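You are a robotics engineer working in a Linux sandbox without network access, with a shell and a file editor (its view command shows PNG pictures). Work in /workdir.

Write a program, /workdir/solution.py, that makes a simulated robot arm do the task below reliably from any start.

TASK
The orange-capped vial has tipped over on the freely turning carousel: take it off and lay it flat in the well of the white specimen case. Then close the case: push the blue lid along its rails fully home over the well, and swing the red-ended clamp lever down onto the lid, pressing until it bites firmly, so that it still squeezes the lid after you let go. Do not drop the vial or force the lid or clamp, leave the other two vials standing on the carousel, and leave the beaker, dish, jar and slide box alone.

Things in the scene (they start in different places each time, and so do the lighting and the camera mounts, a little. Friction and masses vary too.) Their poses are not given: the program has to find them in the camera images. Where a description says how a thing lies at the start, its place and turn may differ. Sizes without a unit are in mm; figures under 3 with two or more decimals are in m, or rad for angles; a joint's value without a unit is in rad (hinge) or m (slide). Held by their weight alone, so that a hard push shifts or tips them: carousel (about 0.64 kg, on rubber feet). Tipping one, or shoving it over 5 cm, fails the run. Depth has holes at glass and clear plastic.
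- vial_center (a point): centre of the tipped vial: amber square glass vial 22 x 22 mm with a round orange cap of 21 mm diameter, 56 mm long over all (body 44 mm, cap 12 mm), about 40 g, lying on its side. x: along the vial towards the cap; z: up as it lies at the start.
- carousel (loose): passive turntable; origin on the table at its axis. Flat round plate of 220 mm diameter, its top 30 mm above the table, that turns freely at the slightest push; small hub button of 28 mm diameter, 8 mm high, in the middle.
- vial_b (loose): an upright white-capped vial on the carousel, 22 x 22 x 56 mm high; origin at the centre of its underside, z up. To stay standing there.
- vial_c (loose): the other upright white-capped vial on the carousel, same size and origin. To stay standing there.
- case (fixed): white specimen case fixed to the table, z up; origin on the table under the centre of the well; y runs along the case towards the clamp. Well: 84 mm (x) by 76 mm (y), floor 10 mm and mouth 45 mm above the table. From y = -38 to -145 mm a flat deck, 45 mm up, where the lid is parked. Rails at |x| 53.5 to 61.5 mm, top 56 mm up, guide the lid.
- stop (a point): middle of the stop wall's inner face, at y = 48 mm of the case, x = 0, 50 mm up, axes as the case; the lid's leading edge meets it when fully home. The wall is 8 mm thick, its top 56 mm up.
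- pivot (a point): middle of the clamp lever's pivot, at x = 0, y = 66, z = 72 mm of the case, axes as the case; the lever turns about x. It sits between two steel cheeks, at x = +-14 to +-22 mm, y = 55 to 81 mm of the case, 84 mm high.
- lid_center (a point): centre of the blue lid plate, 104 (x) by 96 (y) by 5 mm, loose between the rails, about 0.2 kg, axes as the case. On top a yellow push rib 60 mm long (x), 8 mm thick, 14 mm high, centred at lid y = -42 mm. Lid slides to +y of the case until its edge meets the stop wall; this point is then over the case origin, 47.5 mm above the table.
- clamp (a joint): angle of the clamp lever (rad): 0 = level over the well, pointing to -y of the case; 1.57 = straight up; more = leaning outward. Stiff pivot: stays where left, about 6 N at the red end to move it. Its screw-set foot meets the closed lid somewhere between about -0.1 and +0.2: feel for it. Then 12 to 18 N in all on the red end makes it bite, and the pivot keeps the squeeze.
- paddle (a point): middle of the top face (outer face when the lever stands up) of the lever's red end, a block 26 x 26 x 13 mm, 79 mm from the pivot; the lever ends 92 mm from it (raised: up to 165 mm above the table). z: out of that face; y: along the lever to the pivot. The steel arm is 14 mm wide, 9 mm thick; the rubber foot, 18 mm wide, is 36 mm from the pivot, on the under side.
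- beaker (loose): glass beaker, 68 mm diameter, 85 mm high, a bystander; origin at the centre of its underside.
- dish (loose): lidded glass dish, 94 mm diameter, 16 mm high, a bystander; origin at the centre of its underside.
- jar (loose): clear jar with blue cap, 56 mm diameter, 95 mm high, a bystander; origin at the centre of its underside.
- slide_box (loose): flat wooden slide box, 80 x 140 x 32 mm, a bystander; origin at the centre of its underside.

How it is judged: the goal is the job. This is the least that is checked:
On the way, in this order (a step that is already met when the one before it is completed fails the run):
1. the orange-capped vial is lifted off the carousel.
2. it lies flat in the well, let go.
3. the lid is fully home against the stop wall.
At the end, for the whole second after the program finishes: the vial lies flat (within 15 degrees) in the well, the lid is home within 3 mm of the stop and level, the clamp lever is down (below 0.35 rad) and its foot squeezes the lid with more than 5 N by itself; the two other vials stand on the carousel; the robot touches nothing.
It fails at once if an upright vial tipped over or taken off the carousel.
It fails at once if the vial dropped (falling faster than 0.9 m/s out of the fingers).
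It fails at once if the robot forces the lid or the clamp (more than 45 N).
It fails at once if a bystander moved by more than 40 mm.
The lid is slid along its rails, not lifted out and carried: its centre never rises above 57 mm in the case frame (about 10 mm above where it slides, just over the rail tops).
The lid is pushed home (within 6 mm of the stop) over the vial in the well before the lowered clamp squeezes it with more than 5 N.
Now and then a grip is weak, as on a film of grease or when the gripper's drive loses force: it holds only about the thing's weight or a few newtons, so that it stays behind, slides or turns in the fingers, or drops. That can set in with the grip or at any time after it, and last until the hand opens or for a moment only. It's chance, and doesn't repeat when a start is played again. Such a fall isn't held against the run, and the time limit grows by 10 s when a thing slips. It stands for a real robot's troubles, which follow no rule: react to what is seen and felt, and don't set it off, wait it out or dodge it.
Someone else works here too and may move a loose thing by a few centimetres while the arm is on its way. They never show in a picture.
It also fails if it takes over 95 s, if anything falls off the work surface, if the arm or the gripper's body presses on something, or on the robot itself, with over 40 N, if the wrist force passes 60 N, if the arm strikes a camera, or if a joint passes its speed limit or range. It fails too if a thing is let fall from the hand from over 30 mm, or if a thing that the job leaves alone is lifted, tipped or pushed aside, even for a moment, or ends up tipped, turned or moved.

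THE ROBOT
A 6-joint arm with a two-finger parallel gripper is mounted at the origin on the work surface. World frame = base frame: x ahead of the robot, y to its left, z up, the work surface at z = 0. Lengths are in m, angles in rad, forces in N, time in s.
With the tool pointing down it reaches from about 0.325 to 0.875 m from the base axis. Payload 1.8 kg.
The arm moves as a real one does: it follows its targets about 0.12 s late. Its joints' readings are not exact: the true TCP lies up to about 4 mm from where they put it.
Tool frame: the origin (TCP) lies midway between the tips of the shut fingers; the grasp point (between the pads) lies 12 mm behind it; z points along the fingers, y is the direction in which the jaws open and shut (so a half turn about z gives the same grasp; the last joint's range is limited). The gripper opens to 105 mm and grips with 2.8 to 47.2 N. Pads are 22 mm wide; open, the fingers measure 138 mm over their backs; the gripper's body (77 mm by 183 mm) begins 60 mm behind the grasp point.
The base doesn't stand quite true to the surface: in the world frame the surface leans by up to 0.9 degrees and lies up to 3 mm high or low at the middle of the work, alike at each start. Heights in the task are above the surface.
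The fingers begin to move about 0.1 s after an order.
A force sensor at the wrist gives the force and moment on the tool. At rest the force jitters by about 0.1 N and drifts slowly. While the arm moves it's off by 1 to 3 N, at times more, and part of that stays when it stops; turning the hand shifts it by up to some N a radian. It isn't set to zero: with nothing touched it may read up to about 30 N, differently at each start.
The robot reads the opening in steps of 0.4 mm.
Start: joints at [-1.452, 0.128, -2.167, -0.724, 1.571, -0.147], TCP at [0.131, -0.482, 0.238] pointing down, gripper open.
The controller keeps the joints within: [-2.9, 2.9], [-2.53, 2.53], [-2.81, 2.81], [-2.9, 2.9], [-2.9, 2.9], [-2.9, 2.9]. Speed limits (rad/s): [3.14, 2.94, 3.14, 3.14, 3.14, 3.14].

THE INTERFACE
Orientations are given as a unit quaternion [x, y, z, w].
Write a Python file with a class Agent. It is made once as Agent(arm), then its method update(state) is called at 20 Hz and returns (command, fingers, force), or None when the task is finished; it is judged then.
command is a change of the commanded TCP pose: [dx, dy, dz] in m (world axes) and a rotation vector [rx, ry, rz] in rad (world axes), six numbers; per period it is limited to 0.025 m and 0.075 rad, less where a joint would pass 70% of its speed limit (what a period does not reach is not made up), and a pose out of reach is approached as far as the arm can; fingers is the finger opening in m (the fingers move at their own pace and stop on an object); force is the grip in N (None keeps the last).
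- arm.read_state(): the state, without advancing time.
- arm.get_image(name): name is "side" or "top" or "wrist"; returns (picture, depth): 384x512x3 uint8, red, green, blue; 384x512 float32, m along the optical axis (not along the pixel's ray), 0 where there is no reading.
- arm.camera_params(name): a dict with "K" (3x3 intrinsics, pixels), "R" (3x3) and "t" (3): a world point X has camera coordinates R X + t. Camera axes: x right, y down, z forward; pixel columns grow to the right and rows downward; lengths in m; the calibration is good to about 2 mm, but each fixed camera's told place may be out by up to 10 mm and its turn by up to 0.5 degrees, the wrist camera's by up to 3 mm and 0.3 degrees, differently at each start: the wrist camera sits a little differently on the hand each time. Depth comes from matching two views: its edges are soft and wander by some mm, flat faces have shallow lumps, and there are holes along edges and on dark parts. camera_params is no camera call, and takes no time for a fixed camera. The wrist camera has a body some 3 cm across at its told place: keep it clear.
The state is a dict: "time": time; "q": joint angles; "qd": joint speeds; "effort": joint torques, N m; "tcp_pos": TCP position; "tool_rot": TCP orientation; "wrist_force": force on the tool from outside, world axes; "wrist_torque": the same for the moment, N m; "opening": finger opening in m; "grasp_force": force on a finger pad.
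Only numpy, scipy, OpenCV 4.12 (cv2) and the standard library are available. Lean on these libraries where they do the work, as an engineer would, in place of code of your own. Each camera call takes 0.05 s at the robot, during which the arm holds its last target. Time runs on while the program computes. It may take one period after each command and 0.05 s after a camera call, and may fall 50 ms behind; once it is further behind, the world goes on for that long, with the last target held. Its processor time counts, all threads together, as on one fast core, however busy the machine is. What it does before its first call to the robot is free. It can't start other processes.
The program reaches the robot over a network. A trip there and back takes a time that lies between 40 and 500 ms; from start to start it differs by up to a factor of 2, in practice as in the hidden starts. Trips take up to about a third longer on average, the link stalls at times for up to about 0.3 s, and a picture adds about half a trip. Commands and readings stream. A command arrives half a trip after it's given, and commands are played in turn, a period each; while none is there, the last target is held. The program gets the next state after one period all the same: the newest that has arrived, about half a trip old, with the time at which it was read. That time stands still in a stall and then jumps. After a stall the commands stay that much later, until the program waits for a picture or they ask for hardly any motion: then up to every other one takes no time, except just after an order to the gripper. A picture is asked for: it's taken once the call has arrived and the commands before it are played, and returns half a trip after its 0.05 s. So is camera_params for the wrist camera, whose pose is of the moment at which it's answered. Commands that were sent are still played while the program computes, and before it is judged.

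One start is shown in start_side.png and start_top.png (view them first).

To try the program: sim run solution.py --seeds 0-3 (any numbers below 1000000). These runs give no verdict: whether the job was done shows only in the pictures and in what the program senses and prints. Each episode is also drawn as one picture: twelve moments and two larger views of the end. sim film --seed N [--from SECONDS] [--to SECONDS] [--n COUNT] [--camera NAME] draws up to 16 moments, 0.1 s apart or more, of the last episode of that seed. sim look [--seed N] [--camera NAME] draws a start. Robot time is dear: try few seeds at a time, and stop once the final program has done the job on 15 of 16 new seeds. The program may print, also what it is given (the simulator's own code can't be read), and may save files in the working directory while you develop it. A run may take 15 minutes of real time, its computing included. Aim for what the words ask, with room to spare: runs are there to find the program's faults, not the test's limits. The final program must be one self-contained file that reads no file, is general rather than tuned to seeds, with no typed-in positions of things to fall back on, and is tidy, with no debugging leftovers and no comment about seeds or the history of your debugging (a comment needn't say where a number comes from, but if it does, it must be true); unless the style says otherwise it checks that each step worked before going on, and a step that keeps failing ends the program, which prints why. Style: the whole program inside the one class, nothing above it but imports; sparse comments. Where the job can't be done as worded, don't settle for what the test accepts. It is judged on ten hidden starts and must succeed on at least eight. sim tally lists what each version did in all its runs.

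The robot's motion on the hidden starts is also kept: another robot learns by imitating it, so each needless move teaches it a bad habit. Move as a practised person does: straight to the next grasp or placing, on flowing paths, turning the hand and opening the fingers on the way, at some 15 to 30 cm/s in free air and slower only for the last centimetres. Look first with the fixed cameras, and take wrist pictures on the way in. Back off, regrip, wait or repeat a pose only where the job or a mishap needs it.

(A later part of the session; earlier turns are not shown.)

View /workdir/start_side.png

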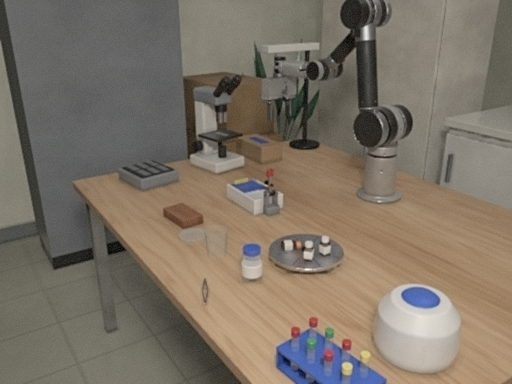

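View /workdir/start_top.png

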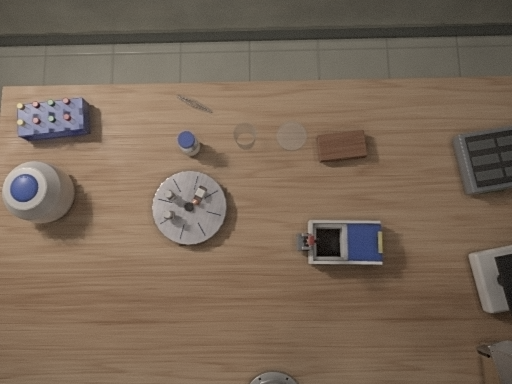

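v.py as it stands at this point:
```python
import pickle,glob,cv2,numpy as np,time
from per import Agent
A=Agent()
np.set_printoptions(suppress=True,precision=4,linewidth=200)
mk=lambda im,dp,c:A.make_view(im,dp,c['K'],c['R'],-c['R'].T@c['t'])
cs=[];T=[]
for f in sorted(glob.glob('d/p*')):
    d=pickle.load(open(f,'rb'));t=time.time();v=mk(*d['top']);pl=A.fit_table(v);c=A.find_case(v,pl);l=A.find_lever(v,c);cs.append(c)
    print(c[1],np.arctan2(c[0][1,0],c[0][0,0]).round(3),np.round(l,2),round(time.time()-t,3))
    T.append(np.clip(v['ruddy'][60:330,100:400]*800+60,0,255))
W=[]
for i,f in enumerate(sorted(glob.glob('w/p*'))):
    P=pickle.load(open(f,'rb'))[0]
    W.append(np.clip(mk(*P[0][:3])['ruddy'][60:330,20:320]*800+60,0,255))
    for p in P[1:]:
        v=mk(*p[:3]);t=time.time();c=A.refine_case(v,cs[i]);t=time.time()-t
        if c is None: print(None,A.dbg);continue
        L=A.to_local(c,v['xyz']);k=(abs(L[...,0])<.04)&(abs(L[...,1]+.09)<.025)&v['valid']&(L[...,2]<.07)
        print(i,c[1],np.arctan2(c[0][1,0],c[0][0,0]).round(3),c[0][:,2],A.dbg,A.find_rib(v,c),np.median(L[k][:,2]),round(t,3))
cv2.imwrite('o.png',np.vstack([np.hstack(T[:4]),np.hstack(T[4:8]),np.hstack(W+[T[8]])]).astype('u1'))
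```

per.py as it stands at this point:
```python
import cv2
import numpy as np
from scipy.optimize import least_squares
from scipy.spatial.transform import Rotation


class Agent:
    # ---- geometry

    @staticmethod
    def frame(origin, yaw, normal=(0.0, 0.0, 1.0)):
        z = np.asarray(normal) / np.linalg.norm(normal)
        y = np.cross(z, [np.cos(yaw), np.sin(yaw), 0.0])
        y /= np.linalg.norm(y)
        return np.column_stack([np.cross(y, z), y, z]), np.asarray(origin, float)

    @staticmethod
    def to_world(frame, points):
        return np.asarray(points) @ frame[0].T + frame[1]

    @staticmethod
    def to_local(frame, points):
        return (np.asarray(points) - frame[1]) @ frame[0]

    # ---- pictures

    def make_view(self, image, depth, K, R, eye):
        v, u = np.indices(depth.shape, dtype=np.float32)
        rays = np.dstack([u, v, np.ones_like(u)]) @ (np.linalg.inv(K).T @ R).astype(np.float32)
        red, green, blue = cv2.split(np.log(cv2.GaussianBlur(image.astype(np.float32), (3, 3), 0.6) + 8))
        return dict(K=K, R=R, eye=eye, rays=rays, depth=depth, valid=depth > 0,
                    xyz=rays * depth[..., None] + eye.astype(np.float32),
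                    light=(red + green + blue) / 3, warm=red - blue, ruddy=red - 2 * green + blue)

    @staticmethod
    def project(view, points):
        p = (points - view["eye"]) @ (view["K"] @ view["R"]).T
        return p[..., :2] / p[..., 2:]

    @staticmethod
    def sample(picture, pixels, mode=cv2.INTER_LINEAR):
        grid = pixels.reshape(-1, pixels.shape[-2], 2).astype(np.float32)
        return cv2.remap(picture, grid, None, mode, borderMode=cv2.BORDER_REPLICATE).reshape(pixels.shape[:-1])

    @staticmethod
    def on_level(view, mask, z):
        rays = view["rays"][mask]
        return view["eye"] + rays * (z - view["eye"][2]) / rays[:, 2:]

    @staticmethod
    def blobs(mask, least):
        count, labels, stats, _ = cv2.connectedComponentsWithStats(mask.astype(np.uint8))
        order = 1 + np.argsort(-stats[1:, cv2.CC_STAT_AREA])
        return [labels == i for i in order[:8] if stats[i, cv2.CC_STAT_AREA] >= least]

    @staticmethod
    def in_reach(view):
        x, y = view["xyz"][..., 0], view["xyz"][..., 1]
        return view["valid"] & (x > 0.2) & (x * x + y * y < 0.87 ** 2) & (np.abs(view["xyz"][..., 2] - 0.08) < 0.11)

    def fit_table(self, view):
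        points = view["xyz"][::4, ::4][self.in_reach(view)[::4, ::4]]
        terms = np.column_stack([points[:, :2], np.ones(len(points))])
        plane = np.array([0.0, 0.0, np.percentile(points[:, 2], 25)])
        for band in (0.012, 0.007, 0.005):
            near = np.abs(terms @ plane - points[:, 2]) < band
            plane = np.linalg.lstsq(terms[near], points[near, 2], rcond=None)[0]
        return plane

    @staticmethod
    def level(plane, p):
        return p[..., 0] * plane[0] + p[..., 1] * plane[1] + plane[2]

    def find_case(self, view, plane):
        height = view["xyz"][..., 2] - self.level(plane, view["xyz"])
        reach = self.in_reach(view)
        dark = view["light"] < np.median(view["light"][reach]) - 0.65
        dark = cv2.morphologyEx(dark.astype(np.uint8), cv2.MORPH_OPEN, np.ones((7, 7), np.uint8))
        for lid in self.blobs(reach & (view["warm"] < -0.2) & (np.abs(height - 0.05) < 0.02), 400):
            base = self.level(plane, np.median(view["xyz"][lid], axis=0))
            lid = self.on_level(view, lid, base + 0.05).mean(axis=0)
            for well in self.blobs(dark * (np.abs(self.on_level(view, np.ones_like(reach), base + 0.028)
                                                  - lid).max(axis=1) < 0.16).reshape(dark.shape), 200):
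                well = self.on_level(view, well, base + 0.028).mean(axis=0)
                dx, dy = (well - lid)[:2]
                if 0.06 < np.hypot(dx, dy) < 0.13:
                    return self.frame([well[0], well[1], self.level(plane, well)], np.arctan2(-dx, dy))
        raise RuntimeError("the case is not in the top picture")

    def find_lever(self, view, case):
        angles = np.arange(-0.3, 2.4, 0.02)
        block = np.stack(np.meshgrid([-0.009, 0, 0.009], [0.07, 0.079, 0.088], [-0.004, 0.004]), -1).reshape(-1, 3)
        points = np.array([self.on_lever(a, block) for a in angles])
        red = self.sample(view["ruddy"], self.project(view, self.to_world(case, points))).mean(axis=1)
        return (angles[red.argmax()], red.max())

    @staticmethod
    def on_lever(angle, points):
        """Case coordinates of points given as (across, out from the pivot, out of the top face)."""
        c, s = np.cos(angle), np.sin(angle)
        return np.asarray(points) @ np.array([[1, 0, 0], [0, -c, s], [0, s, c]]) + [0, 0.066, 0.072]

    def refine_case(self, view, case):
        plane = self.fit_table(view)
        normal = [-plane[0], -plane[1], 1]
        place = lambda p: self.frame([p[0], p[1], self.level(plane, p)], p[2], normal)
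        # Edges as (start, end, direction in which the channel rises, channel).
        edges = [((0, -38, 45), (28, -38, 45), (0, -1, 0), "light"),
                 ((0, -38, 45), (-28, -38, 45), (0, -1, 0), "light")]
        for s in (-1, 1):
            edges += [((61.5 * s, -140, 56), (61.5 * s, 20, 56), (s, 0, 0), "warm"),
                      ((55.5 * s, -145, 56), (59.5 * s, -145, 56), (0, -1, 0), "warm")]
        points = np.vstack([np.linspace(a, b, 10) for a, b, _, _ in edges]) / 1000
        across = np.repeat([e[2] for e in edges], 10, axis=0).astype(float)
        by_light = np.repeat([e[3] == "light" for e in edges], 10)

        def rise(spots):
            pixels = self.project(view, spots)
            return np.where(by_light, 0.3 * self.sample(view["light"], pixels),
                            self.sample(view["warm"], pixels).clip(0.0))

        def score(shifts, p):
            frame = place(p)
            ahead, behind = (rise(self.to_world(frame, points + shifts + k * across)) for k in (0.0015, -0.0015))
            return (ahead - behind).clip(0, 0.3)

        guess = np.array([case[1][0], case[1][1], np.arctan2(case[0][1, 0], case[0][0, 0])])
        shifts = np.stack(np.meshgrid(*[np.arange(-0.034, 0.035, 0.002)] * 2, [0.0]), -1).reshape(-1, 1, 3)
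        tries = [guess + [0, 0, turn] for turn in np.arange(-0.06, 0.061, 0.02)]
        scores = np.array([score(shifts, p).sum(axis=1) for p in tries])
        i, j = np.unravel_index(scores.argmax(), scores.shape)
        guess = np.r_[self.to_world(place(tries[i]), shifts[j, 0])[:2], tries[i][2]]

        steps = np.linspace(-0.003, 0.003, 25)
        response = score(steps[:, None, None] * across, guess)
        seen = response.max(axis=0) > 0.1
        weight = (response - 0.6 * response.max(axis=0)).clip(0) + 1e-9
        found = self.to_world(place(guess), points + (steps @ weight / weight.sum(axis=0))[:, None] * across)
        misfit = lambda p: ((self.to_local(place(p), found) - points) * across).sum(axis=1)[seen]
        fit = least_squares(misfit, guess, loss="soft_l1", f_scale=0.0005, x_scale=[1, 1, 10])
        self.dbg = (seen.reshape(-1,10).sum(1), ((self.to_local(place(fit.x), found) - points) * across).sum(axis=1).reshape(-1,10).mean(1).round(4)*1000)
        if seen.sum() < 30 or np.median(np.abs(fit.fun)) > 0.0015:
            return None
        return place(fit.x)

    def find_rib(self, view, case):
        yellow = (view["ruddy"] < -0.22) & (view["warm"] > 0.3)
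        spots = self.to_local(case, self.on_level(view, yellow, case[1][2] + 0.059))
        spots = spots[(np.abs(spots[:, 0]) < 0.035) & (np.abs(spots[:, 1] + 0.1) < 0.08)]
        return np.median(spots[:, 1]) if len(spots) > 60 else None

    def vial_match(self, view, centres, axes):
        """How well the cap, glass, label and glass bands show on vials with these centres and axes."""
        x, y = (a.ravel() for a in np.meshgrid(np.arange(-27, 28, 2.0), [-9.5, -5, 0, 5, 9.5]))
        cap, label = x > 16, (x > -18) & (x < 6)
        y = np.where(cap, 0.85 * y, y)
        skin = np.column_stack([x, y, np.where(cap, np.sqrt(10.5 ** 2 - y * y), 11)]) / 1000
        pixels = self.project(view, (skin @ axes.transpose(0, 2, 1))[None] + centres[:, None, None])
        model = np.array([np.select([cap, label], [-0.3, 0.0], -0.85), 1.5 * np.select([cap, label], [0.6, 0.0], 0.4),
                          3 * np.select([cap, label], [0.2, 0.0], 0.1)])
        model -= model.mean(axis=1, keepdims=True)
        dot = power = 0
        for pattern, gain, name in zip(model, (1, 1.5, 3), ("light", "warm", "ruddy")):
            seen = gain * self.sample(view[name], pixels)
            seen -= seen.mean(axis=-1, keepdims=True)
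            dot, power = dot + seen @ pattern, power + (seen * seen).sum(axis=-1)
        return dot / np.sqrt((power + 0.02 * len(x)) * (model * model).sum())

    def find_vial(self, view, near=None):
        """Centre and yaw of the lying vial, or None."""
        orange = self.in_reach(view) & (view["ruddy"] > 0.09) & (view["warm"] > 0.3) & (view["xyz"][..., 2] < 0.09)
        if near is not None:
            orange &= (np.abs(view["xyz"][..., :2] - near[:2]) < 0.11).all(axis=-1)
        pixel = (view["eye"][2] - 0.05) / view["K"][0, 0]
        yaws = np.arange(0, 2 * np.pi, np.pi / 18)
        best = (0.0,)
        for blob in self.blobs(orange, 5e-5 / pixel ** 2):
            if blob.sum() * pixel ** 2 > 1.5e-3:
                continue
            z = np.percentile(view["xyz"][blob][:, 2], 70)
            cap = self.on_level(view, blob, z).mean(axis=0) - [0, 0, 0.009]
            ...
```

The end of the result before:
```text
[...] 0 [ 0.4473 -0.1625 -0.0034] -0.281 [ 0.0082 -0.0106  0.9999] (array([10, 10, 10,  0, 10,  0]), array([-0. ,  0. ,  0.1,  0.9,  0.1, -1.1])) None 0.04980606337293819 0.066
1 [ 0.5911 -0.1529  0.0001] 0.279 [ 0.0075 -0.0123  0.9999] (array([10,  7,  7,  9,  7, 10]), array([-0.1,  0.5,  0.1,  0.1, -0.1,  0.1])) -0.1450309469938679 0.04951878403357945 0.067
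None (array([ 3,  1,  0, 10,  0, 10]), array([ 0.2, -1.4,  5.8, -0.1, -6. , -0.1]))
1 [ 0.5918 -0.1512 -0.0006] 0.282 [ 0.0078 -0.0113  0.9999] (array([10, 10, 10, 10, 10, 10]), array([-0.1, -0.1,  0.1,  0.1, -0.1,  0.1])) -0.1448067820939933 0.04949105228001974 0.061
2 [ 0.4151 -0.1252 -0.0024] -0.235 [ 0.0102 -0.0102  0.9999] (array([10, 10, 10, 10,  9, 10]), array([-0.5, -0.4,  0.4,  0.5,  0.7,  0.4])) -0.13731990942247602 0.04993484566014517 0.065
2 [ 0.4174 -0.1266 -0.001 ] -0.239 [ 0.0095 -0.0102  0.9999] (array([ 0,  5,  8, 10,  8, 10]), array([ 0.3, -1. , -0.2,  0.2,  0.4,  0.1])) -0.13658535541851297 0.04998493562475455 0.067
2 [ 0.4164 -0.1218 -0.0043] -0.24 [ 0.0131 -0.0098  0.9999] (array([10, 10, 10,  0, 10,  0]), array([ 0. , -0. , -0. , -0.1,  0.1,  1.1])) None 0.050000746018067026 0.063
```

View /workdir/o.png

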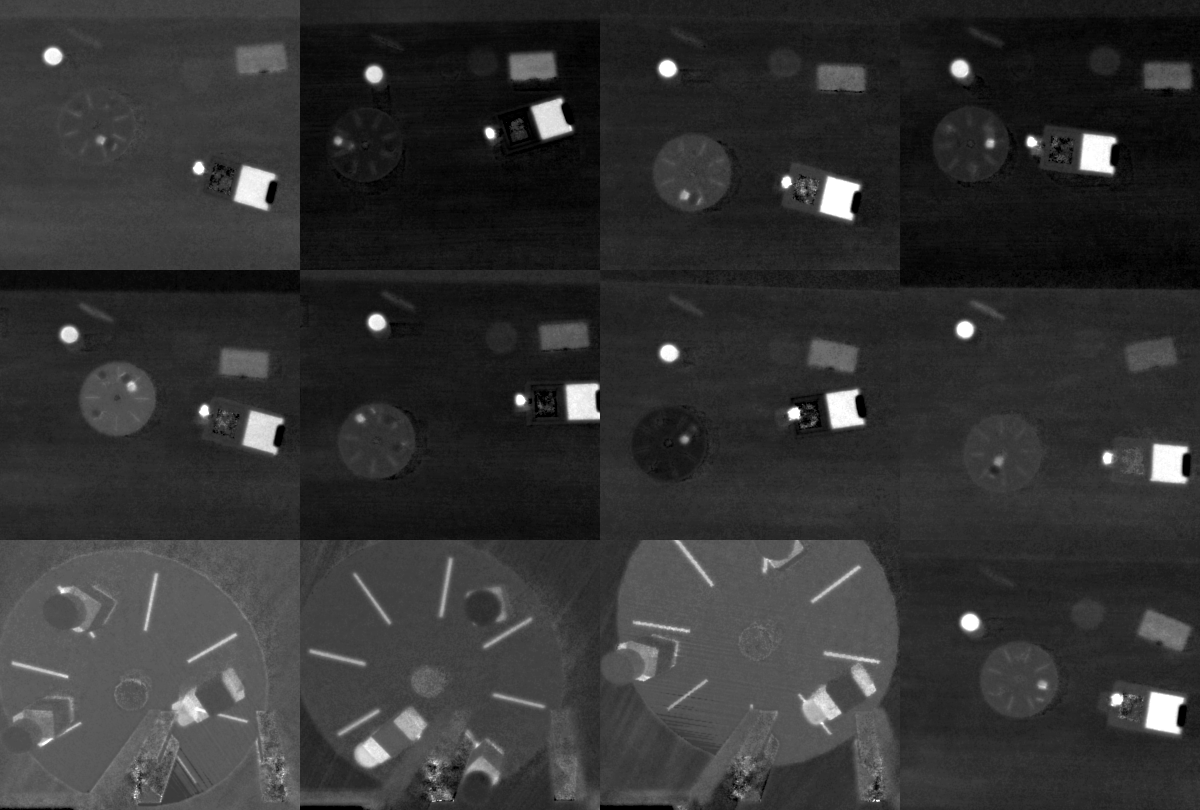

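```bash
cd /workdir; cat > solution.py <<'E'
import cv2
import numpy as np
from scipy.optimize import least_squares
from scipy.spatial.transform import Rotation


class Agent:
    """Lays the tipped vial in the case, slides the lid home and clamps it.

    A hand pose is [x, y, z, yaw, lean, roll]; a positive lean tips the hand towards its camera.
    A vial pose is [x, y, z, yaw, pitch]. A frame is (axes, origin).
    """

    PERIOD = 0.05
    FAST = 0.28
    ACCEL = 0.7
    LEAN = 0.17          # keeps the gripper's body off the raised lever while the fingers are in the well
    CARRY = 0.13         # fingertip height at which the gripper's body clears the raised lever
    OVER = 0.2           # fingertip height at which the fingers clear it too
    HALF_PAD = 0.011
    GRIP = 20.0

    def __init__(self, arm):
        cv2.setNumThreads(1)
        self.arm = arm
        self.fingers = 0.105
        self.pose = None
        self.steps = self.job()

    def update(self, state):
        self.state = state
        if self.pose is None:
            self.pose = self.measured()
        try:
            goal = next(self.steps)
        except StopIteration:
            return None
        except RuntimeError as reason:
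            print("Stopped:", reason)
            return None
        turn = (self.attitude(goal) * self.attitude(self.pose).inv()).as_rotvec()
        command = np.r_[goal[:3] - self.pose[:3], turn]
        self.pose = goal
        return command, self.fingers, self.GRIP

    # ---- the job

    def job(self):
        vial = self.survey()
        for _ in range(5):
            if (yield from self.pick(vial)):
                yield from self.place()
            vial = yield from self.locate_vial()
            if self.lies_in_well(vial):
                break
            print("The vial is not in the well: fetching it again.")
        else:
            raise RuntimeError("the vial could not be laid in the well")
        yield from self.close_lid()
        yield from self.close_clamp()

    def survey(self):
        self.home = self.pose
        camera = self.arm.camera_params("wrist")
        hand = self.hand_frame(self.pose)
        self.mount = camera["K"], camera["R"] @ hand[0], self.to_local(hand, -camera["R"].T @ camera["t"])
        view = self.look_top()
        self.case = self.find_case(view)
        self.lever = self.find_lever(view)
        self.rib = None
        self.clutter = view["xyz"][self.in_reach(view) & (view["xyz"][..., 2] > self.case[1][2] + 0.02)]
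        vial = self.find_vial(view)
        if vial is None:
            raise RuntimeError("the tipped vial is not in the top picture")
        return vial

    def pick(self, vial):
        self.fingers = 0.042
        grasp = self.plan_grasp(vial)
        for _ in range(4):
            hover = np.r_[grasp[:2], max(grasp[2] + 0.08, self.case[1][2] + self.CARRY - 0.01), grasp[3:]]
            yield from self.move(self.over_lever(hover))
            view = yield from self.look()
            vial = self.find_vial(view)
            if vial is None:
                return False
            grasp = self.plan_grasp(vial)
            if np.linalg.norm(grasp[:2] - hover[:2]) < 0.035 and np.abs(grasp[3:] - hover[3:]).max() < 0.3:
                break
        else:
            return False

        above = lambda dz: grasp + [0, 0, dz, 0, 0, 0]
        bumped = yield from self.move([above(0.055), above(0.022), grasp], [0.15, 0.15, 0.05], 0.02,
                                      stop=lambda: self.force()[2] > 9)
        if not bumped:
            yield from self.hold(2)
            yield from self.set_fingers(0.0, lambda: self.state["grasp_force"] > 2 or self.state["opening"] < 0.012)
            if self.holding():
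                self.grasp = grasp
                self.held = self.to_local(self.hand_frame(grasp), vial[:3])
                return True
            yield from self.set_fingers(0.042, lambda: self.state["opening"] > 0.03)
        yield from self.move([hover])
        return False

    def place(self):
        lean = self.grasp[4]
        lift = np.r_[self.pose[:2], self.case[1][2] + self.CARRY, self.pose[3:]]
        hover = self.at_case(0, -0.028, self.CARRY - 0.005, lean)
        route = [lift] + self.round_lever(lift, hover)
        if (yield from self.move(route, self.FAST, 0.04, stop=lambda: not self.holding(), coast=True)):
            return
        view = yield from self.look()
        self.measure_case(view)
        if not self.holding():
            return
        offset, pitch = self.vial_in_hand(view)

        rest = 0.010 + 0.011 * np.cos(pitch) + 0.028 * abs(np.sin(pitch))
        seat = self.at_case(0, -0.001, rest, lean)
        seat[:3] -= self.attitude(seat).apply(offset)
        above = lambda dy, dz: np.r_[seat[:3] + self.case[0] @ [0, dy, dz], seat[3:]]
        yield from self.move([above(-0.004, 0.05), above(0, 0.008), above(0, -0.001)], [0.2, 0.12, 0.02], 0.02,
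                             stop=lambda: self.force()[2] > 4 or not self.holding())
        yield from self.hold(2)
        yield from self.set_fingers(0.032, lambda: self.state["opening"] > 0.026, patience=8)
        clear = np.r_[self.pose[:3] + self.case[0] @ [0, -0.004, 0.045], self.pose[3:]]
        yield from self.move([clear, self.at_case(0, -0.045, 0.088)], 0.2, 0.02)

    def locate_vial(self):
        """Looks from where the hand is, then from above with the arm drawn back."""
        self.fingers = max(self.fingers, 0.032)
        view = yield from self.look()
        vial = self.find_vial(view)
        if self.lies_in_well(vial):
            self.rib = self.find_rib(view) or self.rib
        if vial is None:
            vial = self.find_vial(self.look_top())
        if vial is None:
            aside = self.at_case(0, -0.2, self.OVER + 0.02)
            yield from self.move(self.over_lever(aside))
            vial = self.find_vial((yield from self.look())) if False else self.find_vial(self.look_top())
        if vial is None:
            raise RuntimeError("the vial is lost, or not lying flat")
        return vial

    def lies_in_well(self, vial):
        if vial is None:
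            return False
        x, y, z = self.to_local(self.case, vial[:3])
        return abs(x) < 0.036 and abs(y) < 0.032 and z < 0.027

    def close_lid(self):
        reach = 0.004 + self.HALF_PAD
        start, home = self.rib - reach, -0.042 - reach
        push = lambda y: self.at_case(0, y, 0.0555)
        ahead = lambda: -self.force() @ self.case[0][:, 1]
        route = [self.at_case(0, start - 0.016, 0.085), push(start - 0.014), push(start + 0.004),
                 push(home - 0.007), push(home + 0.01)]
        felt = yield from self.move(route, [self.FAST, 0.12, 0.05, 0.1, 0.005], 0.02, stop=lambda: ahead() > 8)
        yield from self.hold(10)
        short = home - self.to_local(self.case, self.state["tcp_pos"])[1]
        print("lid", felt, short, ahead())
        if not felt or short > 0.006:
            raise RuntimeError("the lid does not go home")

    def close_clamp(self):
        first = self.lever + 0.22
        back = min(0.0, 1.52 - self.lever)

        def on_paddle(angle, out=0.08):
            lean = np.interp(angle, [0.5, self.lever], [self.LEAN, back])
            _, y, z = self.on_lever(angle, [0, out, 0.0065])
            return self.at_case(0, y + self.HALF_PAD * np.cos(lean), z + self.HALF_PAD * np.sin(lean), lean)

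        self.fingers = 0.0
        _, tip, _ = self.on_lever(self.lever, [0, 0.092, 0])
        route = [self.at_case(0, -0.066, 0.08), self.at_case(0, tip - 0.05, 0.19, 0.0),
                 self.at_case(0, tip + 0.04, 0.19, back), on_paddle(first)]
        speeds = [0.15, self.FAST, self.FAST, 0.15]
        for angle in np.r_[np.linspace(first - 0.1, 0.3, 16), np.linspace(0.2, -0.3, 6)]:
            route.append(on_paddle(angle))
            speeds.append(0.005 if angle < 0.29 else 0.06 if angle > self.lever - 0.15 else 0.11)
        low = lambda: self.to_local(self.case, self.state["tcp_pos"])[2] < 0.11
        yield from self.hold(1)
        yield from self.move(route, speeds, 0.035, stop=lambda: low() and self.force()[2] > 14)
        yield from self.hold(12)
        print("clamp", self.force(), self.to_local(self.case, self.state["tcp_pos"]))
        yield from self.move([self.at_case(0, -0.004, 0.11), self.at_case(0, 0.02, 0.15)], 0.2)
        view = yield from self.look()
        print("lever", self.find_lever(view), "rib", self.find_rib(view))

    # ---- planning

    def plan_grasp(self, vial):
        """The grip across the vial that needs least turning while the hand stays clear of tall things."""
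        centre = vial[:3] + [-0.002 * np.cos(vial[3]), -0.002 * np.sin(vial[3]), -0.004]
        lever = np.stack(np.meshgrid([-0.013, 0.013], np.linspace(0.02, 0.092, 7), [-0.007, 0.007]), -1)
        lever = self.on_lever(self.lever, np.vstack([lever.reshape(-1, 3), [0, 0.036, -0.03]]))
        apart = np.linalg.norm(self.clutter[:, :2] - centre[:2], axis=1)
        tall = self.clutter[(apart > 0.035) & (apart < 0.14) & (self.clutter[:, 2] > centre[2] + 0.035)]
        things = np.vstack([self.to_world(self.case, lever), tall[::3]])
        # Fingers, body and camera as boxes in the tool frame.
        middles = np.array([[0, 0, -0.036], [0, 0, -0.122], self.mount[2]])
        halves = np.array([[0.013, 0.037, 0.036], [0.0385, 0.0915, 0.05], [0.02, 0.02, 0.02]])
        bearing = np.arctan2(vial[1], vial[0])
        options = []
        for yaw in vial[3] + np.pi * np.arange(-3, 3):
            if not -2.75 < yaw - bearing < 2.4:
                continue
            for lean in (self.LEAN, 0.42):
                for roll in (0.0, -0.2, 0.2):
                    pose = np.r_[centre + [0, 0, 0.01 * (lean - self.LEAN + abs(roll))], yaw, lean, roll]
                    local = self.to_local(self.hand_frame(pose), np.vstack([things - [0, 0, dz] for dz in (0, 0.04, 0.08)]))
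                    gap = np.linalg.norm((np.abs(local[:, None] - middles) - halves).clip(0), axis=2).min()
                    effort = abs(yaw - self.pose[3]) + abs(yaw - self.at_case(0, 0, 0)[3]) + 8 * (lean + abs(roll))
                    options.append((effort + 12 * max(0.0, 1 - gap / 0.016) ** 2, gap, pose))
        _, gap, pose = min(options, key=lambda option: option[0])
        print("grasp", pose.round(3), "gap", round(gap, 4))
        if gap < 0.002:
            raise RuntimeError("there is no room for the hand at the vial")
        return pose

    def passing(self, start, goal):
        """How far along a straight move the lever's end is passed, and the hand's offset from it there."""
        tip = self.on_lever(self.lever, [0, 0.07, 0])
        a, b = (self.to_local(self.case, p[:3])[:2] - tip[:2] for p in (start, goal))
        share = np.clip(-a @ (b - a) / ((b - a) @ (b - a) + 1e-9), 0, 1)
        return share, a + share * (b - a)

    def over_lever(self, goal):
        start, floor = self.pose, self.case[1][2]
        share, miss = self.passing(start, goal)
        route = []
        if start[2] < floor + self.CARRY - 0.025:
            route.append(np.r_[start[:2], floor + self.CARRY, start[3:]])
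        if np.linalg.norm(miss) < 0.1 and 0 < share < 1:
            margin = 0.05 / np.linalg.norm(goal[:2] - start[:2])
            for s in [share - margin] * int(start[2] < floor + self.OVER) + [share + margin]:
                via = start + np.clip(s, 0, 1) * (goal - start)
                via[2] = max(via[2], floor + self.OVER)
                route.append(via)
        return route + [goal]

    def round_lever(self, start, goal):
        """A low route to the well that swings wide of the lever, so that a slipping vial has not far to fall."""
        x, y, _ = self.to_local(self.case, start[:3])
        _, miss = self.passing(start, goal)
        if y < 0.02:
            return [goal]
        side = 1 if miss[0] > 0.02 or (y < 0.13 and x > 0) else -1
        vias = [(0.06 * side, -0.02)]
        if side * x < 0.085 and y > 0.11:
            vias.insert(0, (0.085 * side, min(0.105, y - 0.02)))
        points = np.array([start] + [self.at_case(*via, self.CARRY) for via in vias] + [goal])
        run = np.r_[0, np.cumsum(np.linalg.norm(np.diff(points[:, :3], axis=0), axis=1))]
        points[:, 3:] = start[3:] + np.outer(run / run[-1], goal[3:] - start[3:])
        return list(points[1:])

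    # ---- motion

    def move(self, route, speeds=FAST, blend=0.06, stop=None, coast=False):
        """Follows the route with rounded corners; returns True if `stop` cut it short."""
        for pose in self.trajectory(route, speeds, blend):
            if stop is not None and stop():
                step = pose - self.pose
                for share in (0.8, 0.6, 0.4, 0.2) if coast else ():
                    yield self.pose + share * step
                return True
            yield pose
        return False

    def trajectory(self, route, speeds, blend):
        scale = np.array([1, 1, 1, 0.22, 0.22, 0.22])
        corners = np.array([self.pose, *route]) * scale
        legs = np.diff(corners, axis=0)
        lengths = np.linalg.norm(legs, axis=1) + 1e-9
        cuts = np.r_[0, np.minimum(blend, 0.5 * np.minimum(lengths[:-1], lengths[1:])), 0]
        speeds = np.broadcast_to(speeds, len(legs))
        path, limit = [], []
        for i, leg in enumerate(legs / lengths[:, None]):
            a, b = corners[i] + cuts[i] * leg, corners[i + 1] - cuts[i + 1] * leg
            count = int(np.linalg.norm(b - a) / 0.001 + 0.9)
            path += list(np.linspace(a, b, count, endpoint=False))
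            limit += [speeds[i]] * count
            if i + 1 < len(legs):
                c = corners[i + 1] + cuts[i + 1] * legs[i + 1] / lengths[i + 1]
                for u in np.linspace(0, 1, 2 + int(cuts[i + 1] / 0.0005), endpoint=False):
                    path.append((1 - u) ** 2 * b + 2 * u * (1 - u) * corners[i + 1] + u * u * c)
                    limit.append(speeds[i + int(u >= 0.5)])
        if len(path) < 3:
            return [corners[-1] / scale]
        path = np.array(path + [corners[-1]])
        ds = np.linalg.norm(np.diff(path, axis=0), axis=1) + 1e-9
        bend = np.linalg.norm(np.diff(np.diff(path, axis=0) / ds[:, None], axis=0), axis=1) / ds[1:]
        square = np.r_[0, np.minimum(np.square(limit[1:]), 1.5 * self.ACCEL / (bend + 1e-6)), 0]
        ramp = 2 * self.ACCEL * np.r_[0, np.cumsum(ds)]
        square = np.minimum(np.minimum.accumulate(square - ramp) + ramp,
                            np.minimum.accumulate((square + ramp)[::-1])[::-1] - ramp)
        speed = np.sqrt(square.clip(0))
        times = np.r_[0, np.cumsum(2 * ds / (speed[1:] + speed[:-1] + 1e-9))]
        ticks = np.arange(0, times[-1] + 2 * self.PERIOD, self.PERIOD)
        poses = [np.column_stack([np.interp(ticks + shift, times, axis) for axis in path.T])
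                 for shift in (-self.PERIOD, 0, self.PERIOD)]
        return np.mean(poses, axis=0) / scale

    def hold(self, periods):
        for _ in range(periods):
            yield self.pose

    def set_fingers(self, opening, done, patience=30):
        self.fingers = opening
        for _ in range(patience):
            yield self.pose
            if done():
                return

    def force(self):
        return self.state["wrist_force"] - self.tare

    def holding(self):
        return 0.017 < self.state["opening"] < 0.033

    # ---- geometry

    @staticmethod
    def attitude(pose):
        return Rotation.from_euler("ZYX", [pose[3], pose[4], np.pi + pose[5]])

    def measured(self):
        yaw, lean, roll = Rotation.from_quat(self.state["tool_rot"]).as_euler("ZYX")
        if self.pose is not None:
            yaw += 2 * np.pi * round((self.pose[3] - yaw) / (2 * np.pi))
        return np.r_[self.state["tcp_pos"], yaw, lean, roll % (2 * np.pi) - np.pi]

    def hand_frame(self, pose):
        return self.attitude(pose).as_matrix(), pose[:3]

    def at_case(self, x, y, z, lean=LEAN):
        """Hand pose at a point of the case, jaws across it and the camera away from the lever."""
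        along = self.case[0][:, 1]
        return np.r_[self.to_world(self.case, [x, y, z]), np.arctan2(-along[1], -along[0]), lean, 0.0]

    @staticmethod
    def on_table(plane, x, y, yaw):
        z = np.array([-plane[0], -plane[1], 1.0]) / np.linalg.norm([plane[0], plane[1], 1.0])
        side = np.cross(z, [np.cos(yaw), np.sin(yaw), 0.0])
        side /= np.linalg.norm(side)
        return np.column_stack([np.cross(side, z), side, z]), np.array([x, y, plane @ [x, y, 1]])

    @staticmethod
    def on_lever(angle, points):
        """Case coordinates of points given as (across, out from the pivot, out of the top face)."""
        c, s = np.cos(angle), np.sin(angle)
        return np.asarray(points) @ np.array([[1, 0, 0], [0, -c, s], [0, s, c]]) + [0, 0.066, 0.072]

    @staticmethod
    def to_world(frame, points):
        return np.asarray(points) @ frame[0].T + frame[1]

    @staticmethod
    def to_local(frame, points):
        return (np.asarray(points) - frame[1]) @ frame[0]

    # ---- pictures

    def look(self):
        """Wrist picture with the hand at rest; also zeroes the force and drops any tracking error."""
        yield from self.hold(2)
        image, depth = self.arm.get_image("wrist")
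        self.state = self.arm.read_state()
        self.tare = self.state["wrist_force"]
        self.pose = self.measured()
        hand = self.hand_frame(self.pose)
        K, R, eye = self.mount
        return self.make_view(image, depth, K, R @ hand[0].T, self.to_world(hand, eye))

    def look_top(self):
        camera = self.arm.camera_params("top")
        image, depth = self.arm.get_image("top")
        return self.make_view(image, depth, camera["K"], camera["R"], -camera["R"].T @ camera["t"])

    @staticmethod
    def make_view(image, depth, K, R, eye):
        v, u = np.indices(depth.shape, dtype=np.float32)
        rays = cv2.transform(np.dstack([u, v, np.ones_like(u)]), R.T @ np.linalg.inv(K))
        red, green, blue = cv2.split(cv2.log(cv2.GaussianBlur(image.astype(np.float32), (3, 3), 0.6) + 8))
        ruddy = red - 2 * green + blue
        return dict(K=K, R=R, eye=eye, rays=rays, valid=depth > 0,
                    xyz=rays * depth[..., None] + eye.astype(np.float32),
                    light=(red + green + blue) / 3, warm=red - blue, ruddy=ruddy - np.median(ruddy[::6, ::6]))

    @staticmethod
    def project(view, points):
        p = (points - view["eye"]) @ (view["K"] @ view["R"]).T
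        return p[..., :2] / p[..., 2:]

    @staticmethod
    def sample(picture, pixels, mode=cv2.INTER_LINEAR):
        grid = pixels.reshape(-1, pixels.shape[-2], 2).astype(np.float32)
        return cv2.remap(picture, grid, None, mode, borderMode=cv2.BORDER_REPLICATE).reshape(pixels.shape[:-1])

    @staticmethod
    def on_level(view, mask, z):
        rays = view["rays"][mask]
        return view["eye"] + rays * (z - view["eye"][2]) / rays[:, 2:]

    @staticmethod
    def blobs(mask, least, most=np.inf):
        _, labels, stats, _ = cv2.connectedComponentsWithStats(mask.astype(np.uint8))
        areas = stats[:, cv2.CC_STAT_AREA]
        return [labels == i for i in np.argsort(-areas) if i and least <= areas[i] <= most][:8]

    @staticmethod
    def in_reach(view):
        x, y, z = view["xyz"].transpose(2, 0, 1)
        return view["valid"] & (x > 0.2) & (x * x + y * y < 0.87 ** 2) & (z > -0.03) & (z < 0.19)

    def fit_table(self, view):
        points = view["xyz"][::4, ::4][self.in_reach(view)[::4, ::4]]
        terms = np.column_stack([points[:, :2], np.ones(len(points))])
        plane = np.array([0.0, 0.0, np.percentile(points[:, 2], 25)])
        for band in (0.012, 0.007, 0.005):
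            near = np.abs(terms @ plane - points[:, 2]) < band
            plane = np.linalg.lstsq(terms[near], points[near, 2], rcond=None)[0]
        return plane

    def find_case(self, view):
        """Rough case frame from the blue lid and the black floor of the well."""
        plane, reach = self.fit_table(view), self.in_reach(view)
        height = view["xyz"] @ [-plane[0], -plane[1], 1] - plane[2]
        dark = view["light"] < np.median(view["light"][reach]) - 0.65
        wells = self.blobs(cv2.morphologyEx(dark.astype(np.uint8), cv2.MORPH_OPEN, np.ones((7, 7))), 200, 1200)
        for lid in self.blobs(reach & (view["warm"] < -0.2) & (np.abs(height - 0.05) < 0.02), 400):
            floor = plane @ np.r_[np.median(view["xyz"][lid], axis=0)[:2], 1]
            lid = self.on_level(view, lid, floor + 0.05).mean(axis=0)
            for well in wells:
                well = self.on_level(view, well, floor + 0.028).mean(axis=0)
                dx, dy, _ = well - lid
                if 0.06 < np.hypot(dx, dy) < 0.13:
                    return self.on_table(plane, well[0], well[1], np.arctan2(-dx, dy))
        raise RuntimeError("the case is not in the top picture")

    def find_lever(self, view):
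        angles = np.arange(-0.3, 2.4, 0.02)
        block = np.stack(np.meshgrid([-0.009, 0, 0.009], [0.07, 0.079, 0.088], [-0.004, 0.004]), -1).reshape(-1, 3)
        pixels = self.project(view, self.to_world(self.case, [self.on_lever(a, block) for a in angles]))
        red = self.sample(view["ruddy"] * (view["warm"] > 0.2), pixels).mean(axis=1)
        if red.max() < 0.12:
            raise RuntimeError("the lever's red end is not in the picture")
        return angles[red.argmax()]

    def measure_case(self, view):
        """Fits the rails and the near rim of the well to the edges in a wrist picture."""
        plane = self.fit_table(view)
        edges = []
        for s in (-1, 1):
            edges += [((0, -38, 45), (28 * s, -38, 45), (0, -1, 0)),
                      ((61.5 * s, -140, 56), (61.5 * s, 20, 56), (s, 0, 0)),
                      ((55.5 * s, -145, 56), (59.5 * s, -145, 56), (0, -1, 0))]
        points = np.vstack([np.linspace(a, b, 10) for a, b, _ in edges]) / 1000
        across = np.repeat([edge[2] for edge in edges], 10, axis=0).astype(float)
        rim = points[:, 2] < 0.05

        def contrast(shifts, guess):
            frame, sides = self.on_table(plane, *guess), []
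            for k in (0.0015, -0.0015):
                pixels = self.project(view, self.to_world(frame, points + shifts + k * across))
                sides.append(np.where(rim, 0.3 * self.sample(view["light"], pixels),
                                      self.sample(view["warm"], pixels).clip(0)))
            return (sides[0] - sides[1]).clip(0, 0.3)

        rough = np.r_[self.case[1][:2], np.arctan2(self.case[0][1, 0], self.case[0][0, 0])]
        shifts = np.stack(np.meshgrid(*[np.arange(-0.032, 0.033, 0.002)] * 2, [0.0]), -1).reshape(-1, 1, 3)
        turned = [rough + [0, 0, turn] for turn in np.linspace(-0.05, 0.05, 5)]
        scores = np.array([contrast(shifts, guess).sum(axis=1) for guess in turned])
        i, j = np.unravel_index(scores.argmax(), scores.shape)
        guess = np.r_[self.to_world(self.on_table(plane, *turned[i]), shifts[j, 0])[:2], turned[i][2]]

        steps = np.linspace(-0.004, 0.004, 33)
        response = contrast(steps[:, None, None] * across, guess)
        seen = response.max(axis=0) > 0.1
        weight = (response - 0.6 * response.max(axis=0)).clip(0) + 1e-9
        found = points + (steps @ weight / weight.sum(axis=0))[:, None] * across
        found = self.to_world(self.on_table(plane, *guess), found)
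        misfit = lambda p: ((self.to_local(self.on_table(plane, *p), found) - points) * across).sum(axis=1)[seen]
        if seen.sum() < 25:
            raise RuntimeError("the case's edges are not in the wrist picture")
        fit = least_squares(misfit, guess, loss="soft_l1", f_scale=0.0005, x_scale=[1, 1, 10])
        print("case", (fit.x - rough).round(4), seen.sum(), np.median(np.abs(fit.fun)).round(5))
        self.case = self.on_table(plane, *fit.x)
        self.rib = self.find_rib(view)

    def find_rib(self, view):
        """The yellow rib's place along the case, or None."""
        yellow = (view["ruddy"] < -0.18) & (view["warm"] > 0.3)
        spots = self.to_local(self.case, self.on_level(view, yellow, self.case[1][2] + 0.059))
        spots = spots[(np.abs(spots[:, 0]) < 0.035) & (np.abs(spots[:, 1] + 0.1) < 0.08)]
        return np.median(spots[:, 1]) if len(spots) > 60 else None

    @staticmethod
    def on_vial(poses, points):
        axes = Rotation.from_euler("ZY", poses[:, 3:]).as_matrix()
        return points @ axes.transpose(0, 2, 1) + poses[:, None, :3]

    def vial_match(self, view, poses):
        """Correlation of the picture with the cap, glass, label and glass bands of vials in these poses."""
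        x, y = (a.ravel() for a in np.meshgrid(np.arange(-27, 28, 2.0), [-10, -5, 0, 5, 10]))
        cap, label = x > 16, (x > -18) & (x < 6)
        y = np.where(cap, 0.85 * y, y)
        skin = np.column_stack([x, y, np.where(cap, np.sqrt(10.5 ** 2 - y * y), 11)]) / 1000
        pixels = self.project(view, self.on_vial(poses, skin))
        dot = power = norm = 0
        for name, gain, on_cap, on_glass in (("light", 1, -0.3, -0.85), ("warm", 1.5, 0.6, 0.4), ("ruddy", 3, 0.2, 0.1)):
            model = gain * np.select([cap, label], [on_cap, 0.0], on_glass)
            model -= model.mean()
            seen = gain * self.sample(view[name], pixels)
            seen -= seen.mean(axis=1, keepdims=True)
            dot, power, norm = dot + seen @ model, power + (seen * seen).sum(axis=1), norm + model @ model
        return dot / np.sqrt((power + 0.02 * len(x)) * norm)

    def fit_vial(self, view, pose, moves):
        """Climbs the match by shrinking steps along the given changes of pose, keeping the label at its seen depth."""
        grid = np.stack(np.meshgrid(*[[0, -1, 1, -2, 2]] * len(moves)), -1).reshape(-1, len(moves)) @ moves
        label = np.stack(np.meshgrid(np.linspace(-0.013, 0.001, 5), np.linspace(-0.006, 0.006, 5), [0.011]), -1)
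        for size in (1, 0.6, 0.3, 0.15):
            spots = self.on_vial(pose[None], label.reshape(-1, 3))[0]
            pixels = self.project(view, spots)
            valid = self.sample(view["valid"].astype(np.uint8), pixels, cv2.INTER_NEAREST) > 0
            if size < 1 and valid.sum() > 8:
                rise = np.median((self.sample(view["xyz"][..., 2], pixels, cv2.INTER_NEAREST) - spots[:, 2])[valid])
                ray = pose[:3] - view["eye"]
                pose = pose + np.r_[ray * np.clip(rise, -0.015, 0.015) / ray[2], 0, 0]
            scores = self.vial_match(view, pose + size * grid)
            pose = pose + size * grid[scores.argmax()]
        return scores.max(), pose

    def find_vial(self, view):
        """Pose of the vial where it lies, or None."""
        orange = self.in_reach(view) & (view["ruddy"] > 0.07) & (view["warm"] > 0.3) & (view["xyz"][..., 2] < 0.095)
        area = (view["eye"][2] / view["K"][0, 0]) ** 2
        yaws = np.linspace(-np.pi, np.pi, 36, endpoint=False)
        guesses = []
        for blob in self.blobs(orange, 4e-5 / area, 2e-3 / area):
            top = np.percentile(view["xyz"][blob][:, 2], 70)
            cap = self.on_level(view, blob, top).mean(axis=0)
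            poses = np.column_stack([cap[0] - 0.021 * np.cos(yaws), cap[1] - 0.021 * np.sin(yaws),
                                     np.full(36, top - 0.009), yaws, np.zeros(36)])
            scores = self.vial_match(view, poses)
            guesses.append((scores.max(), poses[scores.argmax()]))
        guesses.sort(key=lambda guess: -guess[0])
        moves = np.diag([0.002, 0.002, 0, 0.07, 0])[[0, 1, 3]]
        score, pose = max((self.fit_vial(view, pose, moves) for _, pose in guesses[:2]),
                          key=lambda fit: fit[0], default=(0, None))
        print("vial", round(score, 2), pose, [round(g[0], 2) for g in guesses])
        return pose if score > 0.65 else None

    def vial_in_hand(self, view):
        """Centre of the held vial in the tool frame, and its pitch: it may have slid or turned."""
        hand, yaw = self.hand_frame(self.pose), self.pose[3]
        centre = self.to_world(hand, self.held)
        poses = np.array([[centre[0] + dx * np.cos(yaw), centre[1] + dx * np.sin(yaw), centre[2] + dz, yaw + flip, pitch]
                          for dx in np.linspace(-0.012, 0.012, 7) for dz in (0, -0.007, -0.014)
                          for flip in (0, np.pi) for pitch in np.linspace(-1.0, 1.0, 11)])
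        moves = np.array([[0.002 * np.cos(yaw), 0.002 * np.sin(yaw), 0, 0, 0], [0, 0, 0, 0, 0.08]])
        score, pose = self.fit_vial(view, poses[self.vial_match(view, poses).argmax()], moves)
        print("in hand", round(score, 2), self.held.round(4), self.to_local(hand, pose[:3]).round(4), pose[4])
        return self.held * [1, 0, 1], 0.0
E
cat > dev.py <<'E'
import pickle, time, numpy as np, importlib.util, os
np.set_printoptions(suppress=True,precision=4,linewidth=200)
exec(open('/workdir/solution.py').read().replace('class Agent','class Base'))
class Agent(Base):
    def __init__(s,arm):
        super().__init__(arm); s.L=[]; s.V=[]
    def make_view(s,*a):
        s.V.append((a,s.state,s.pose,getattr(s,'case',None))); return Base.make_view(*a)
    def update(s,st):
        try: r=super().update(st)
        except Exception:
            s.save(); raise
        g=s.steps; names=[]
        while g is not None and getattr(g,'gi_frame',None): names.append(g.gi_code.co_name); g=g.gi_yieldfrom
        s.L.append((st,s.pose,getattr(s,'tare',np.zeros(3)),s.fingers,'/'.join(names[1:])))
        if r is None: s.save()
        return r
    def save(s):
        n=f'r/{time.time_ns()//1000%10**11}.pkl'; print('log',n)
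        pickle.dump(dict(L=s.L,V=s.V,case=getattr(s,'case',None)),open('/workdir/'+n,'wb'))
E
mkdir -p r; cat > v.py <<'E'
import pickle,glob,cv2,numpy as np,time
from solution import Agent
A=Agent(None)
np.set_printoptions(suppress=True,precision=4,linewidth=200)
mk=lambda im,dp,c:A.make_view(im,dp,c['K'],c['R'],-c['R'].T@c['t'])
T=[]
def draw(im,v,p,k):
    if p is None: return
    c=A.project(v,p[:3]).astype(int);r=160//k
    I=cv2.resize(cv2.getRectSubPix(im,(2*r,2*r),(c[0]-.5,c[1]-.5))[...,::-1],(320,320),interpolation=cv2.INTER_CUBIC)
    for a,b in((-28,-18),(-18,6),(6,16),(16,28)):
        q=A.project(v,A.on_vial(p[None],np.array([[a,-11,11],[b,-11,11],[b,11,11],[a,11,11]])/1000))[0]
        cv2.polylines(I,[((q-c+r+.5)*k).astype('i4')],1,(0,255,0))
    T.append(I)
for f in sorted(glob.glob('d/p*')):
    d=pickle.load(open(f,'rb'));t=time.time();v=mk(*d['top']);A.case=A.find_case(v);A.lever=A.find_lever(v);p=A.find_vial(v);draw(d['top'][0],v,p,8)
    A.clutter=v["xyz"][A.in_reach(v) & (v["xyz"][..., 2] > A.case[1][2] + 0.02)];A.pose=np.array([.13,-.48,.24,-1.3,0,0]);A.mount=(0,0,[.0746,.011,-.1526])
    A.plan_grasp(p);print(A.lever,time.time()-t)
for i,f in enumerate(sorted(glob.glob('w/p*'))):
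    P=pickle.load(open(f,'rb'))[0];t=time.time();v=mk(*P[0][:3]);p=A.find_vial(v);print(time.time()-t);draw(P[0][0],v,p,2)
T+=[T[0]*0]*5
cv2.imwrite('o.png',np.vstack([np.hstack(T[i:i+6]) for i in (0,6,12)]))
E
OMP_NUM_THREADS=1 python3 v.py
```

View /workdir/o.png

```text
vial 0.81 [0.5589 0.1564 0.0452 1.0752 0.    ] [np.float64(0.75), np.float64(0.37), np.float64(0.12)]
grasp [ 0.558  0.155  0.041 -2.066  0.17   0.   ] gap 0.0274
1.7800000000000018 0.042099714279174805
vial 0.78 [0.5546 0.3621 0.0381 1.1797 0.    ] [np.float64(0.72), np.float64(0.33)]
grasp [ 0.554  0.36   0.034 -1.962  0.17   0.   ] gap 0.0102
1.980000000000002 0.03233981132507324
vial 0.81 [0.4002 0.2004 0.043  1.1727 0.    ] [np.float64(0.74), np.float64(0.41), np.float64(0.41)]
grasp [ 0.399  0.199  0.039 -1.969  0.17   0.   ] gap 0.0243
1.6200000000000017 0.027223825454711914
vial 0.64 [ 0.5482  0.2359  0.0152 -1.5708  0.    ] [np.float64(0.62)]
Traceback (most recent call last):
  File "/workdir/v.py", line 18, in <module>
    A.plan_grasp(p);print(A.lever,time.time()-t)
    ~~~~~~~~~~~~^^^
  File "/workdir/solution.py", line 198, in plan_grasp
    centre = vial[:3] + [-0.002 * np.cos(vial[3]), -0.002 * np.sin(vial[3]), -0.004]
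             ~~~~^^^^
TypeError: 'NoneType' object is not subscriptable
```

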